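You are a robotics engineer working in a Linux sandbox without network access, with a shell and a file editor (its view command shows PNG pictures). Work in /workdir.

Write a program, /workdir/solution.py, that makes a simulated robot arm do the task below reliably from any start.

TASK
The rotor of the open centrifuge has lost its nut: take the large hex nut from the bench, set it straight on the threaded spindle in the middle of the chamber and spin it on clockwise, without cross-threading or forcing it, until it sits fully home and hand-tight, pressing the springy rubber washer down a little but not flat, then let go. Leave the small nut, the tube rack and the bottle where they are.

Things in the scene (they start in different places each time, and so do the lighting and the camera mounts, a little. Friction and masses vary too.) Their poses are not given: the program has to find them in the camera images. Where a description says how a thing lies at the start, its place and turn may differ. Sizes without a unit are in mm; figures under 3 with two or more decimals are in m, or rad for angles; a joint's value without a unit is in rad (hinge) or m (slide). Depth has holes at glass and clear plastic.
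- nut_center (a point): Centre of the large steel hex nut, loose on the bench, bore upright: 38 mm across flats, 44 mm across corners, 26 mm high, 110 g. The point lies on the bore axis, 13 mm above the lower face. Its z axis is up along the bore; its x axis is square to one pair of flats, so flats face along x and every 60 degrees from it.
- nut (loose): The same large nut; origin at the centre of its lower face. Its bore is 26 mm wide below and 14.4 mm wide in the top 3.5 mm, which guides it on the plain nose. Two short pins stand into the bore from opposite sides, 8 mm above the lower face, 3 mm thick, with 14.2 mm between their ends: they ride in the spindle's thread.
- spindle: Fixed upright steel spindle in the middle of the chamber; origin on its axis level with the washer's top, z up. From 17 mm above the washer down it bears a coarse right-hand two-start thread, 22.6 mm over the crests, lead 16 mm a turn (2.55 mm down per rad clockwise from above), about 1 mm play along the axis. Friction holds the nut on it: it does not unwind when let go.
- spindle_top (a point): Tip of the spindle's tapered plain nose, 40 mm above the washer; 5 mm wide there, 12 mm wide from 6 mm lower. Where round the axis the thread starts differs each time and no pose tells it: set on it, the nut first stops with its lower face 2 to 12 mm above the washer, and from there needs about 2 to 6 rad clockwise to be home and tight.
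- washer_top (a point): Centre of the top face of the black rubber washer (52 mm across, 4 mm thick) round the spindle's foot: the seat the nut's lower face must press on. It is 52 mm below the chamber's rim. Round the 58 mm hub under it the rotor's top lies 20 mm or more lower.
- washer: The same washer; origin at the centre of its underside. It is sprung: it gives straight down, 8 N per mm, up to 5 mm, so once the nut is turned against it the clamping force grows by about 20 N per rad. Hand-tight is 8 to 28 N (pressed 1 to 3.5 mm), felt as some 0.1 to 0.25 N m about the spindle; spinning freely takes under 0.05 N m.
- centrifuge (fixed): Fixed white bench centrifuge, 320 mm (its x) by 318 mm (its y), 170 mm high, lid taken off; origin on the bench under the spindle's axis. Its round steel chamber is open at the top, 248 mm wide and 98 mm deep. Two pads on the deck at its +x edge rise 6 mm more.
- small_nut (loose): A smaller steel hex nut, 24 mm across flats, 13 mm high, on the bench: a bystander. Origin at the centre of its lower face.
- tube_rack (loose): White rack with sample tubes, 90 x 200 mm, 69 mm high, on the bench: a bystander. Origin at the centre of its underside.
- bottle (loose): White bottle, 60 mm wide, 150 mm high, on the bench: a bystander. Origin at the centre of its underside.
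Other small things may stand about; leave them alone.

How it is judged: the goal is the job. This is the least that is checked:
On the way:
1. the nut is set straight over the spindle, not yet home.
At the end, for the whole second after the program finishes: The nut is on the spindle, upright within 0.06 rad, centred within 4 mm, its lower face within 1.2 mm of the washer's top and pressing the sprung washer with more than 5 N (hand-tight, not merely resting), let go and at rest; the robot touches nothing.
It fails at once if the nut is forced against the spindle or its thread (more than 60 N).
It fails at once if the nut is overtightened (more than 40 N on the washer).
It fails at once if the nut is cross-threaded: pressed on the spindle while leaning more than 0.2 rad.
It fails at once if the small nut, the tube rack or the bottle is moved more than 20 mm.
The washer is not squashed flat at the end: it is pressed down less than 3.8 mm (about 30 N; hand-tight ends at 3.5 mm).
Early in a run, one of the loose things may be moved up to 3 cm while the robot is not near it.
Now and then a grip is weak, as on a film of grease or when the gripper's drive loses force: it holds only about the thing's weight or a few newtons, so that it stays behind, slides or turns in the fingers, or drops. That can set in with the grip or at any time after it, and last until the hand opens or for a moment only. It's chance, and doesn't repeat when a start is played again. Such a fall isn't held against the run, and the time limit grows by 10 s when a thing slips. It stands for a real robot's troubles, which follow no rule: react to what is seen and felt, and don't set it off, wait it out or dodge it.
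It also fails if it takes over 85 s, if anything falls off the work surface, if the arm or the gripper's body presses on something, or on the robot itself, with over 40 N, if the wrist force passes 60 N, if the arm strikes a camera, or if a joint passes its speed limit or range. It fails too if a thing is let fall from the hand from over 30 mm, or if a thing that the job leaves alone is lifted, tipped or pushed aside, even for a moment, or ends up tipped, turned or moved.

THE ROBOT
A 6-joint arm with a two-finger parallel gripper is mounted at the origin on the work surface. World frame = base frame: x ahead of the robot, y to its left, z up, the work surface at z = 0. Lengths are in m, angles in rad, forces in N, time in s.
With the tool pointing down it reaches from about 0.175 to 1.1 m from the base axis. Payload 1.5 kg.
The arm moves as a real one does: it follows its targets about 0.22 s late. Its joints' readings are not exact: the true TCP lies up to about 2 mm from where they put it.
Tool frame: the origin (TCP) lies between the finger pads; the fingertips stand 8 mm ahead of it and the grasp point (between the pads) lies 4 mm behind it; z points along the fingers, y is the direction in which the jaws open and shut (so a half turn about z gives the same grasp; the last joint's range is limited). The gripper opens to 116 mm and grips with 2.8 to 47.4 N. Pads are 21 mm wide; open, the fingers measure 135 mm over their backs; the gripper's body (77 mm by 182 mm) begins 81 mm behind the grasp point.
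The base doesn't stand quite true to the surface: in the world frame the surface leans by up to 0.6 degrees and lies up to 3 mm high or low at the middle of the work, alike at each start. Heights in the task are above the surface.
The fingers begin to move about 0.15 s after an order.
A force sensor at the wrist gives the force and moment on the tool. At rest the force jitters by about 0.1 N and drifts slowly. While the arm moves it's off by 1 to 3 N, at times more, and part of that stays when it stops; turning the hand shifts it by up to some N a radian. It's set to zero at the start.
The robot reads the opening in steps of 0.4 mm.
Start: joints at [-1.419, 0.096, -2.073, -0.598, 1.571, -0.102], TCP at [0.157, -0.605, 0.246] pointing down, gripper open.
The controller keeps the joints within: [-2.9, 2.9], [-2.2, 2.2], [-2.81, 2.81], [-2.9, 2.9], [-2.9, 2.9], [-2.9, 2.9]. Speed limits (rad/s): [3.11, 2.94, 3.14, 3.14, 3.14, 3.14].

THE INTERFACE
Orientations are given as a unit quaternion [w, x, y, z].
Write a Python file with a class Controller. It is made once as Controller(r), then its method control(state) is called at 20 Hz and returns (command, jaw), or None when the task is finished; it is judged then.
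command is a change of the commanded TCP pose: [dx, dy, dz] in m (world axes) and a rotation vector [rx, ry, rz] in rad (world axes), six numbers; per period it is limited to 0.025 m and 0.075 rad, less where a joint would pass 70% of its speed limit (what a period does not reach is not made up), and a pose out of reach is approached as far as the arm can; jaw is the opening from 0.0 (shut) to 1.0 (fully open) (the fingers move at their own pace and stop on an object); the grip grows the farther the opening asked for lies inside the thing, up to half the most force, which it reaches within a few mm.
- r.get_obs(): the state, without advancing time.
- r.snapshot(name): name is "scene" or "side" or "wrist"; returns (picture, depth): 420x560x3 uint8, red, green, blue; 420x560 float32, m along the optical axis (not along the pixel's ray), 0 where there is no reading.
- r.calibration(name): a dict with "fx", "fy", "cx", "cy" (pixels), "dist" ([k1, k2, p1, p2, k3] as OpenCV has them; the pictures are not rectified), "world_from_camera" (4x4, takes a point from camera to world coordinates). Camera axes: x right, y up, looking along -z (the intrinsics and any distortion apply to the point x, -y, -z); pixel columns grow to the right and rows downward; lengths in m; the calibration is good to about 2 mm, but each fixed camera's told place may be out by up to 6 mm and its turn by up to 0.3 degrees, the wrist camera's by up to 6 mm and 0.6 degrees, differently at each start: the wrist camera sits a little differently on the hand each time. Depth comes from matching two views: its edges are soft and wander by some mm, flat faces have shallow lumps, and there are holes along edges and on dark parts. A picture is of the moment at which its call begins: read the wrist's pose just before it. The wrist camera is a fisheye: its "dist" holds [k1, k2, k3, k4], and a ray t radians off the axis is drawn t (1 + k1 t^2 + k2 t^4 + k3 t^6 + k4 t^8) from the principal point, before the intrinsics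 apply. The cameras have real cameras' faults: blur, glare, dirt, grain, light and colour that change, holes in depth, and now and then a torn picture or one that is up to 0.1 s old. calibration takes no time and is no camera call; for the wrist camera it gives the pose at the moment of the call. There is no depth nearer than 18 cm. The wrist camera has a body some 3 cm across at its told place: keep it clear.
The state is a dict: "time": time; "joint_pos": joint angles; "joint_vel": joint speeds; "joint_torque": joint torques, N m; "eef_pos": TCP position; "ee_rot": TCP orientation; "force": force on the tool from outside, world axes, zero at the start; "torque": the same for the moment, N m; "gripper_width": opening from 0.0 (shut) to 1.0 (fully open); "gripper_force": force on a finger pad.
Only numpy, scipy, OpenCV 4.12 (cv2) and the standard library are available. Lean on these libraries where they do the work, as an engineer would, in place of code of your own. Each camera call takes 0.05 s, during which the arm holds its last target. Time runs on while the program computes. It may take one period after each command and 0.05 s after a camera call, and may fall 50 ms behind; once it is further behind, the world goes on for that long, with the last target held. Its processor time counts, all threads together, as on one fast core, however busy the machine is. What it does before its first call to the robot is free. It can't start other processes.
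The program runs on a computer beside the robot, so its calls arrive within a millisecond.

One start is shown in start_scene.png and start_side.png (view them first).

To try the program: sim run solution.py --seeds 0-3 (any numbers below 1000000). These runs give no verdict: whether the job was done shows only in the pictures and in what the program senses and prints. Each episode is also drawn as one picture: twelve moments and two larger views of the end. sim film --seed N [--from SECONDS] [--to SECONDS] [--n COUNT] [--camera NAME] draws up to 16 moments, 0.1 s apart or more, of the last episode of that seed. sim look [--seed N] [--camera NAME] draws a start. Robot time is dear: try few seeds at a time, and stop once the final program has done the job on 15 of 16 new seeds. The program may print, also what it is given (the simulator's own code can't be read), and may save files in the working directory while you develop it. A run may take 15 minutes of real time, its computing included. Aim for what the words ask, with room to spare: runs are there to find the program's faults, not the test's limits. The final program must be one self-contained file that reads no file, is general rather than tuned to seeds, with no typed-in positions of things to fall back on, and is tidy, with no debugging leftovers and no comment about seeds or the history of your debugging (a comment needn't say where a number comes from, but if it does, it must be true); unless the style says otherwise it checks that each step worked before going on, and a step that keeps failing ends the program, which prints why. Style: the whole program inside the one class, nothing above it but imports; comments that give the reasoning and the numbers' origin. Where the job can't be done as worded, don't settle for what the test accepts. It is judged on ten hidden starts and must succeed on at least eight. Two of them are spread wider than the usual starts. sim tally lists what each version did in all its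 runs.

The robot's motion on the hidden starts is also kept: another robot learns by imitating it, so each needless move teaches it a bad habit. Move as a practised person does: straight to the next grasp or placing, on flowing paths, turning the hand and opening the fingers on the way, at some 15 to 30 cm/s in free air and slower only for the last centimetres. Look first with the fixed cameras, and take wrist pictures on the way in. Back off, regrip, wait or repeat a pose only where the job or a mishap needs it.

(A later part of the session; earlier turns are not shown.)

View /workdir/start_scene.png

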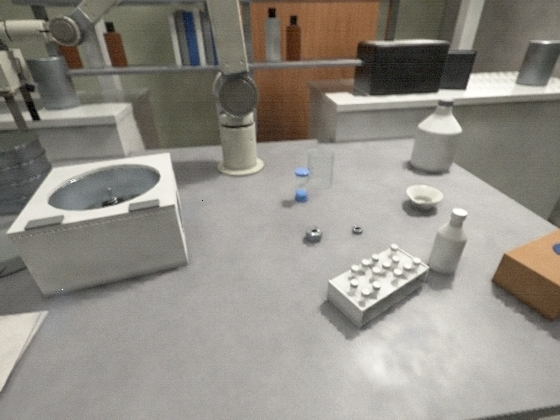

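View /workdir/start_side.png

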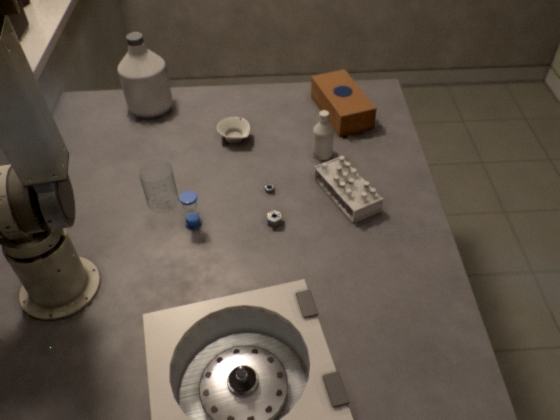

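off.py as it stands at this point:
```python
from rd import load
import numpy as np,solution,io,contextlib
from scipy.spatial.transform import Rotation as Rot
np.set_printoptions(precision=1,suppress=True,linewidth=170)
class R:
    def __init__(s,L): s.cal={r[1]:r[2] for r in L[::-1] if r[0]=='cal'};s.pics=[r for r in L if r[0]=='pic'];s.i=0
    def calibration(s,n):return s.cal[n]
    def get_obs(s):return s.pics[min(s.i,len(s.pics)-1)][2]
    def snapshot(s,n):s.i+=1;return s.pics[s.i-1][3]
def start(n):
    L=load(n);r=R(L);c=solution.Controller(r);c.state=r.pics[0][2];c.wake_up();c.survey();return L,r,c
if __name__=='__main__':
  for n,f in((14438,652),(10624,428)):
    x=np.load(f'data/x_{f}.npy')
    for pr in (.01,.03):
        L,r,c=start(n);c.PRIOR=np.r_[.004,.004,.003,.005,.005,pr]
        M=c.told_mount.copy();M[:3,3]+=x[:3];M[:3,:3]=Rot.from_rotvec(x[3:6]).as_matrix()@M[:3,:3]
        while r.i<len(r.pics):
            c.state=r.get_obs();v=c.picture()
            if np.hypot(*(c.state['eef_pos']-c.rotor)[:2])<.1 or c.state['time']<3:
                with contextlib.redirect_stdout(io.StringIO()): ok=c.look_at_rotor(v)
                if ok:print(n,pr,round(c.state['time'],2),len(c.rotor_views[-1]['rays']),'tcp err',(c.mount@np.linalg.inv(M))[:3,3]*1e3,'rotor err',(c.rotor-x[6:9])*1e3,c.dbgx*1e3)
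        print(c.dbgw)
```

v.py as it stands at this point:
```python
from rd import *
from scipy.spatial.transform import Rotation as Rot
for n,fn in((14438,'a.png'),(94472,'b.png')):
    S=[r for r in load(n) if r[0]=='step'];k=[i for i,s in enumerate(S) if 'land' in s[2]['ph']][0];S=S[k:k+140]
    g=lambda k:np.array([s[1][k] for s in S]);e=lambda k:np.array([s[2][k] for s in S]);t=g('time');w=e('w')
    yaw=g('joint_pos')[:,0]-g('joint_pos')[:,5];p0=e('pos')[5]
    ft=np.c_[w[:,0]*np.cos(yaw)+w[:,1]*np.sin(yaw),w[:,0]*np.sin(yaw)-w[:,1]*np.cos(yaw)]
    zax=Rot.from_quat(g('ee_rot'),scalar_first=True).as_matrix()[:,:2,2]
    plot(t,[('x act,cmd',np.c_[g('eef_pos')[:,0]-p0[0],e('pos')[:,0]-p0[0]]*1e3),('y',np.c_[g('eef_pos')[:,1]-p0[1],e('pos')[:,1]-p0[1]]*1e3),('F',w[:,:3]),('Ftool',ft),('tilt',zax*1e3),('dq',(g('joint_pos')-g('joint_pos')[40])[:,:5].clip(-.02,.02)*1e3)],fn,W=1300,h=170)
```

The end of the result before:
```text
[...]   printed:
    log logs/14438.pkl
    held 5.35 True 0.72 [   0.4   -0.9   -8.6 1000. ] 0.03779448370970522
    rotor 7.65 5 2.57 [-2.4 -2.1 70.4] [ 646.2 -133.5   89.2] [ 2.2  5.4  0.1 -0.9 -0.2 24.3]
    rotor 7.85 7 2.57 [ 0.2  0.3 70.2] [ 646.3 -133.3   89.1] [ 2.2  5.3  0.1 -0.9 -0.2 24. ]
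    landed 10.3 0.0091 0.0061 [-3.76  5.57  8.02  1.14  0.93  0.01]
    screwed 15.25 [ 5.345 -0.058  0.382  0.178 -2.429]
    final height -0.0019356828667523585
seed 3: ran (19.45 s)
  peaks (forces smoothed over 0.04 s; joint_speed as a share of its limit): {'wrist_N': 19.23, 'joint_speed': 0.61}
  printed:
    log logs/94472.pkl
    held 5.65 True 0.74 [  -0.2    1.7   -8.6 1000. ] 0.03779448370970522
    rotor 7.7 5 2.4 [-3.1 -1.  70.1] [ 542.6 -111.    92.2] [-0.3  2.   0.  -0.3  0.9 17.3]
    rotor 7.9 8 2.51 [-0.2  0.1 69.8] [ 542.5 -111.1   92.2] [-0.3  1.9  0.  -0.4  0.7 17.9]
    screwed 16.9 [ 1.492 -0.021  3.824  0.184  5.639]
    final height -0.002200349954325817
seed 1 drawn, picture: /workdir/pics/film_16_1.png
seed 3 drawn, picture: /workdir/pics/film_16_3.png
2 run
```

```bash
cd /workdir; python3 rd.py 94472 s c.png; echo; python3 rd.py 14438 s b.png; sed -i "s/((14438,'a.png'),(94472,'b.png'))/((14438,'a.png'),)/" v.py; python3 v.py
```

View /workdir/c.png

View /workdir/a.png

View /workdir/b.png

```text
0.0 ['pick']; 5.15 ['pick', 'pause']; 5.25 ['pick', 'grip']; 5.65 ['carry']; 8.0 ['land']; 12.05 ['regrip', 'release']; 12.35 ['regrip', 'grip_on_spindle']; 12.85 ['regrip', 'grip_on_spindle', 'pause']; 12.95 ['regrip', 'grip_on_spindle', 'grip']; 13.25 ['screw']; 13.5 ['regrip', 'release']; 13.8 ['regrip', 'grip_on_spindle']; 14.25 ['regrip', 'grip_on_spindle', 'pause']; 14.35 ['regrip', 'grip_on_spindle', 'grip']; 14.7 ['screw']; 16.9 ['let_go', 'release']; 17.2 ['let_go']; 17.95 ['let_go', 'pause']; 18.1 []; 
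0.0 ['pick']; 4.85 ['pick', 'pause']; 4.95 ['pick', 'grip']; 5.35 ['carry']; 7.95 ['land']; 10.35 ['screw']; 15.25 ['let_go', 'release']; 15.55 ['let_go']; 16.3 ['let_go', 'pause']; 16.45 [];
```

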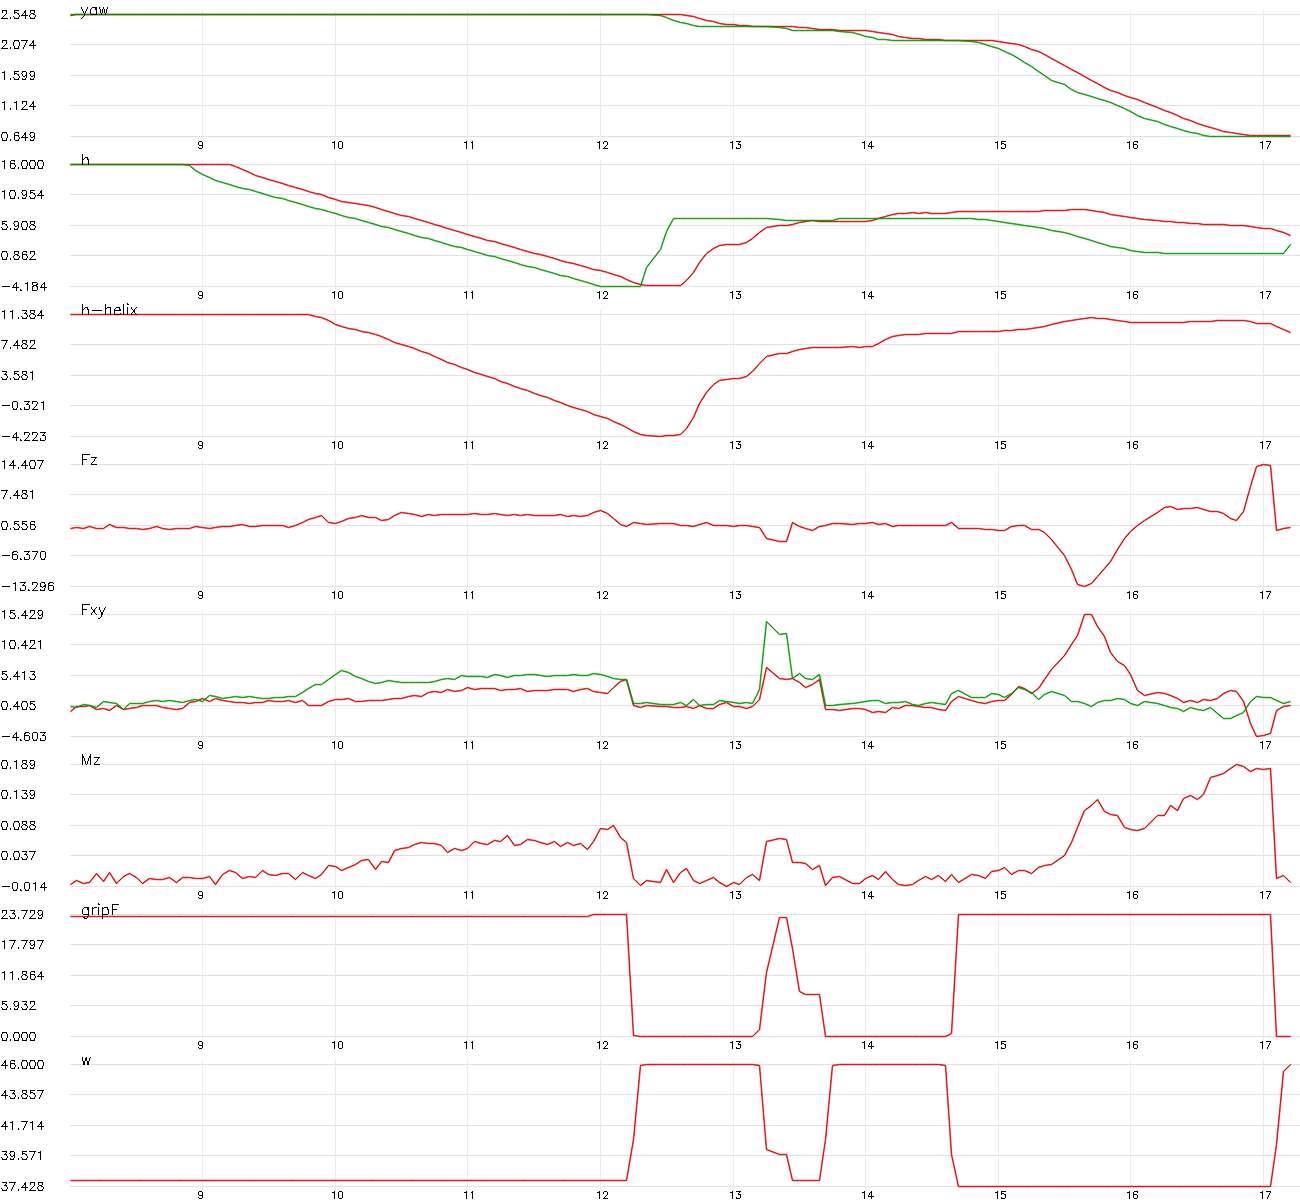

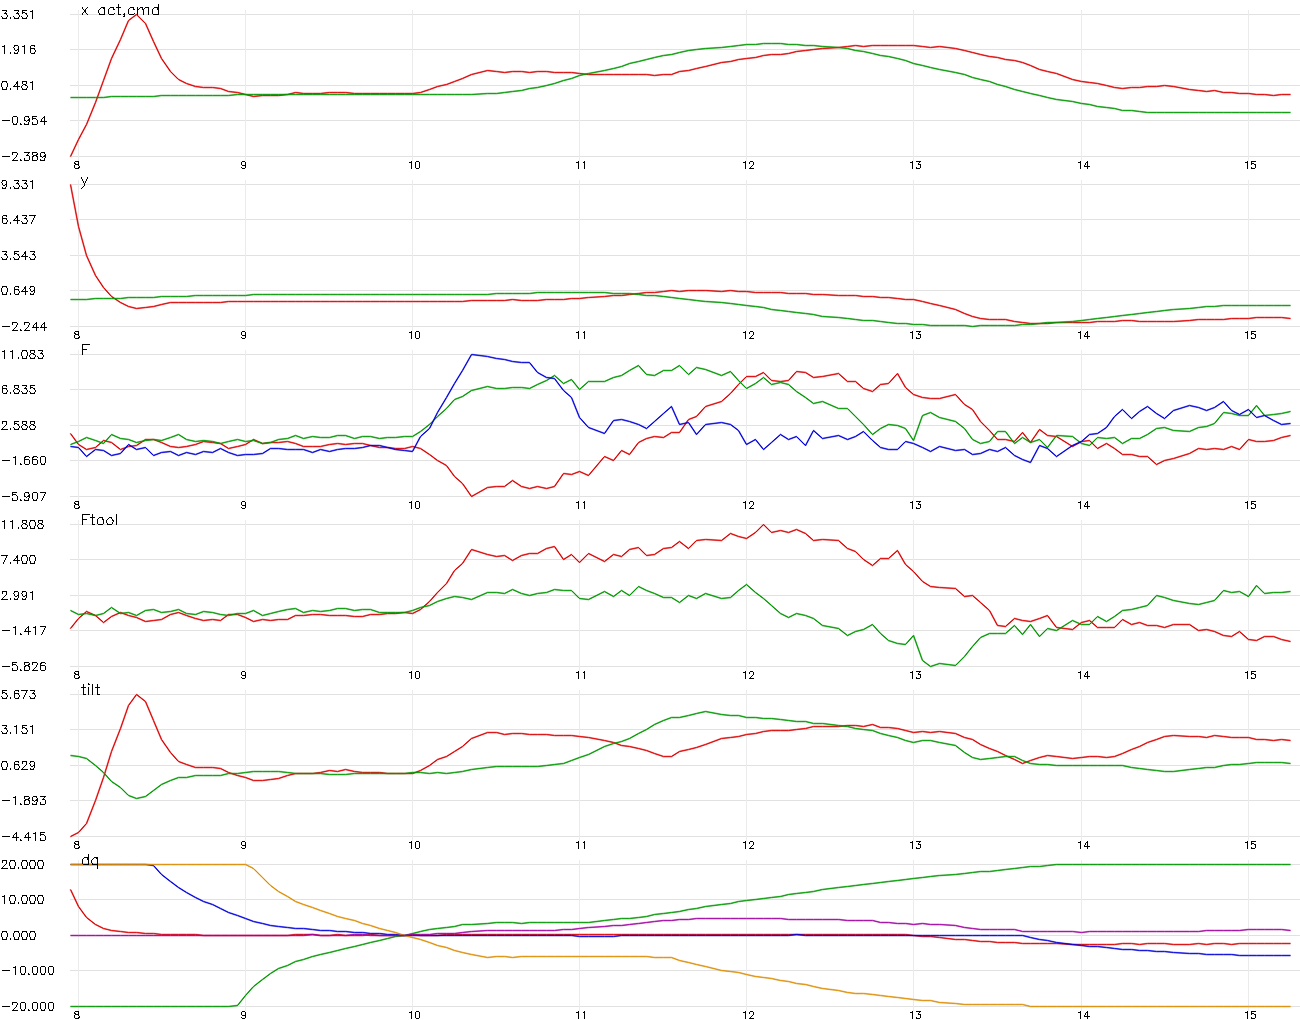

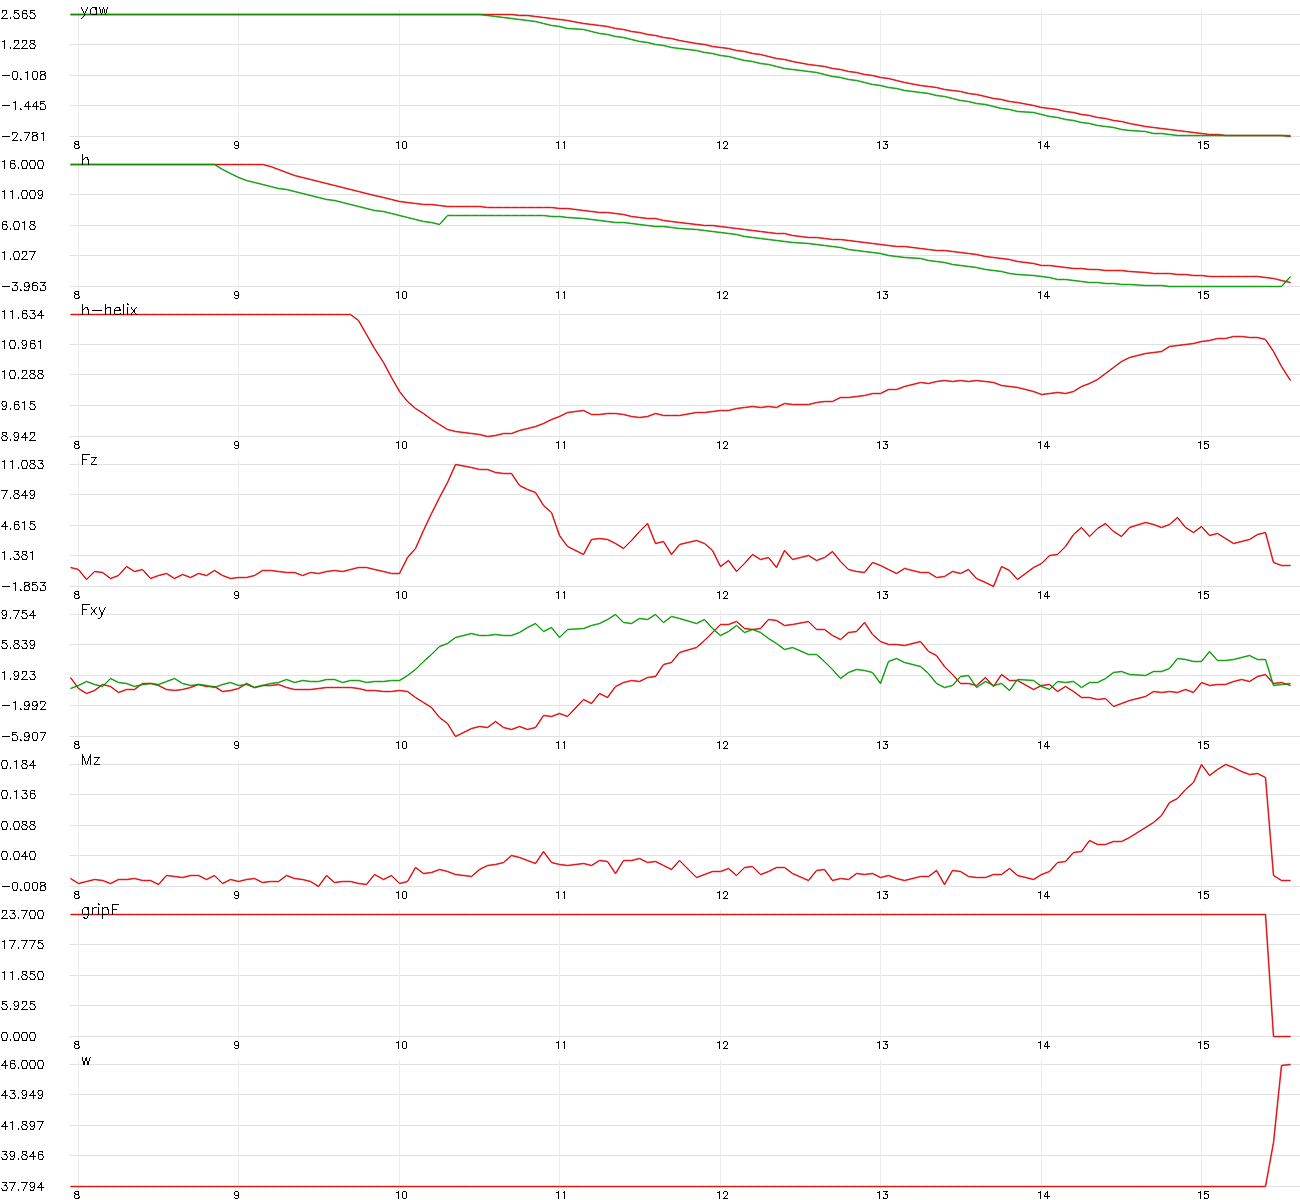

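```bash
cd /workdir; cat > v3.py <<'E'
from off import *
import cv2
for n in (14438,94472):
    L,r,c=start(n)
    steps=[x for x in L if x[0]=='step'];tt=np.array([s[1]['time'] for s in steps]);o=[]
    while r.i<len(r.pics):
        c.state=r.get_obs();t=c.state['time'];s=steps[np.abs(tt-t).argmin()];ph=s[2]['ph'];i=r.i
        if t>5.2 and len(o)<12: o.append(cv2.resize(r.pics[i][3][0][190:270,225:305,::-1],None,fx=4,fy=4,interpolation=cv2.INTER_CUBIC));cv2.putText(o[-1],'%.1f'%t,(5,20),0,.6,(0,255,255))
        if np.hypot(*(c.state['eef_pos']-c.rotor)[:2])<.1 or t<3.1:
            if t>8: c.state=dict(c.state); 
            wc=c.wrist_cloud
            if t>8: c.wrist_cloud=lambda v:np.repeat([c.rotor+[.14,0,.076+.14*c.bench[0]]],99,0)
            with contextlib.redirect_stdout(io.StringIO()): ok=c.look_at_rotor()
            c.wrist_cloud=wc
            if ok and t>3:
                T=c.hand_pose(c.state);h=c.on_axis(.02)
                print(n,round(t,2),round(c.hand_yaw(),1),len(c.rotor_views[-1]['rays']),'rotor',c.rotor*1e3,c.dbgx*1e3,'spindle in tool',(np.linalg.inv(T)@np.r_[h,1])[:2]*1e3,s[2]['w'][:3])
        else: r.i+=1
    o+=[o[0]*0]*(12-len(o));cv2.imwrite('%d.png'%n,np.vstack([np.hstack(o[i:i+4]) for i in (0,4,8)]))
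E
python3 v3.py
```

View /workdir/14438.png

View /workdir/94472.png

```text
14438 3.05 1.1 10 rotor [ 647.4 -130.5   89.6] [ 3.7  4.7  0.1 -1.5  1.6 20. ] spindle in tool [-18.6 309.8] [0. 0. 0.]
14438 7.65 2.6 5 rotor [ 646.2 -133.5   89.2] [ 2.2  5.4  0.1 -0.9 -0.2 24.3] spindle in tool [-43.5 -37.6] [0. 0. 0.]
14438 7.85 2.6 7 rotor [ 646.3 -133.3   89.1] [ 2.2  5.3  0.1 -0.9 -0.2 24. ] spindle in tool [-15.6 -15.1] [0. 0. 0.]
14438 10.35 2.6 8 rotor [ 646.3 -133.3   89.2] [ 2.1  4.3  0.  -3.1  0.3 24. ] spindle in tool [-0.3 -0.8] [-5.9  6.7 11.1]
14438 11.05 2.3 8 rotor [ 646.9 -132.8   89.1] [ 1.6  4.9  0.  -2.7  1.3 21.7] spindle in tool [-0.7 -0.2] [-3.4  7.8  2.3]
14438 11.75 1.4 8 rotor [ 647.3 -132.7   89. ] [ 1.2  5.2  0.  -2.7  2.  20.7] spindle in tool [-1.   0.6] [4.8 9.2 2.6]
14438 12.45 0.5 8 rotor [ 647.2 -132.6   89. ] [ 1.4  5.3  0.  -2.5  1.8 20.4] spindle in tool [-0.6  0.4] [8.4 5.5 1. ]
14438 13.15 -0.4 8 rotor [ 647.2 -132.6   89. ] [ 1.4  5.3 -0.  -2.5  1.8 20.4] spindle in tool [-0.5 -0.1] [ 5.8  3.5 -0. ]
14438 13.85 -1.3 8 rotor [ 647.2 -132.5   89. ] [ 1.5  5.3 -0.  -2.6  1.8 20.4] spindle in tool [-1.6 -1.1] [ 1.2  1.4 -1.2]
14438 14.55 -2.2 8 rotor [ 647.2 -132.5   89. ] [ 1.5  5.2 -0.  -2.7  1.7 20.2] spindle in tool [-2.   0.1] [-1.4  1.9  4.3]
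14438 16.45 -2.8 9 rotor [ 647.2 -132.5   89.1] [ 1.5  5.2 -0.  -2.7  1.6 20.1] spindle in tool [-2.9  0.8] [0.7 0.9 0.6]
94472 7.7 2.4 5 rotor [ 542.6 -111.    92.2] [-0.3  2.   0.  -0.3  0.9 17.3] spindle in tool [-39.9 -36.4] [0. 0. 0.]
94472 7.9 2.5 8 rotor [ 542.5 -111.1   92.2] [-0.3  1.9  0.  -0.4  0.7 17.9] spindle in tool [-14.  -15.6] [0. 0. 0.]
94472 12.35 2.5 7 rotor [ 542.4 -111.    92.3] [-0.6  0.9  0.1 -3.   1.5 17.8] spindle in tool [-2.8  2.1] [0.4 0.8 0.7]
94472 13.25 2.4 8 rotor [ 542.5 -111.    92.3] [-0.8  0.7 -0.  -3.6  1.9 17.7] spindle in tool [-4.2  1. ] [ 6.7 14.2 -2.5]
94472 13.8 2.3 8 rotor [ 542.6 -111.1   92.3] [-0.8  0.5 -0.  -4.1  2.1 18. ] spindle in tool [-2.5  2.2] [-0.4  0.6  1. ]
94472 14.7 2.1 9 rotor [ 542.6 -111.1   92.3] [-1.   0.4 -0.  -4.3  2.3 17.9] spindle in tool [-2.  1.] [ 1.8  2.9 -0.2]
94472 15.4 1.9 7 rotor [ 542.8 -111.2   92.2] [-1.2  0.4  0.  -4.6  2.7 17.8] spindle in tool [-2.3  1. ] [ 6.3  2.7 -2.7]
94472 16.1 1.2 8 rotor [ 542.9 -111.3   92.2] [-1.4  0.4  0.  -4.7  2.9 17.8] spindle in tool [-2.4  0.9] [2.  1.1 1.6]
94472 18.1 0.6 9 rotor [ 542.9 -111.4   92.1] [-1.4  0.4  0.1 -4.6  2.9 18. ] spindle in tool [-2.3  0.9] [-0.4  0.4  0.3]
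```

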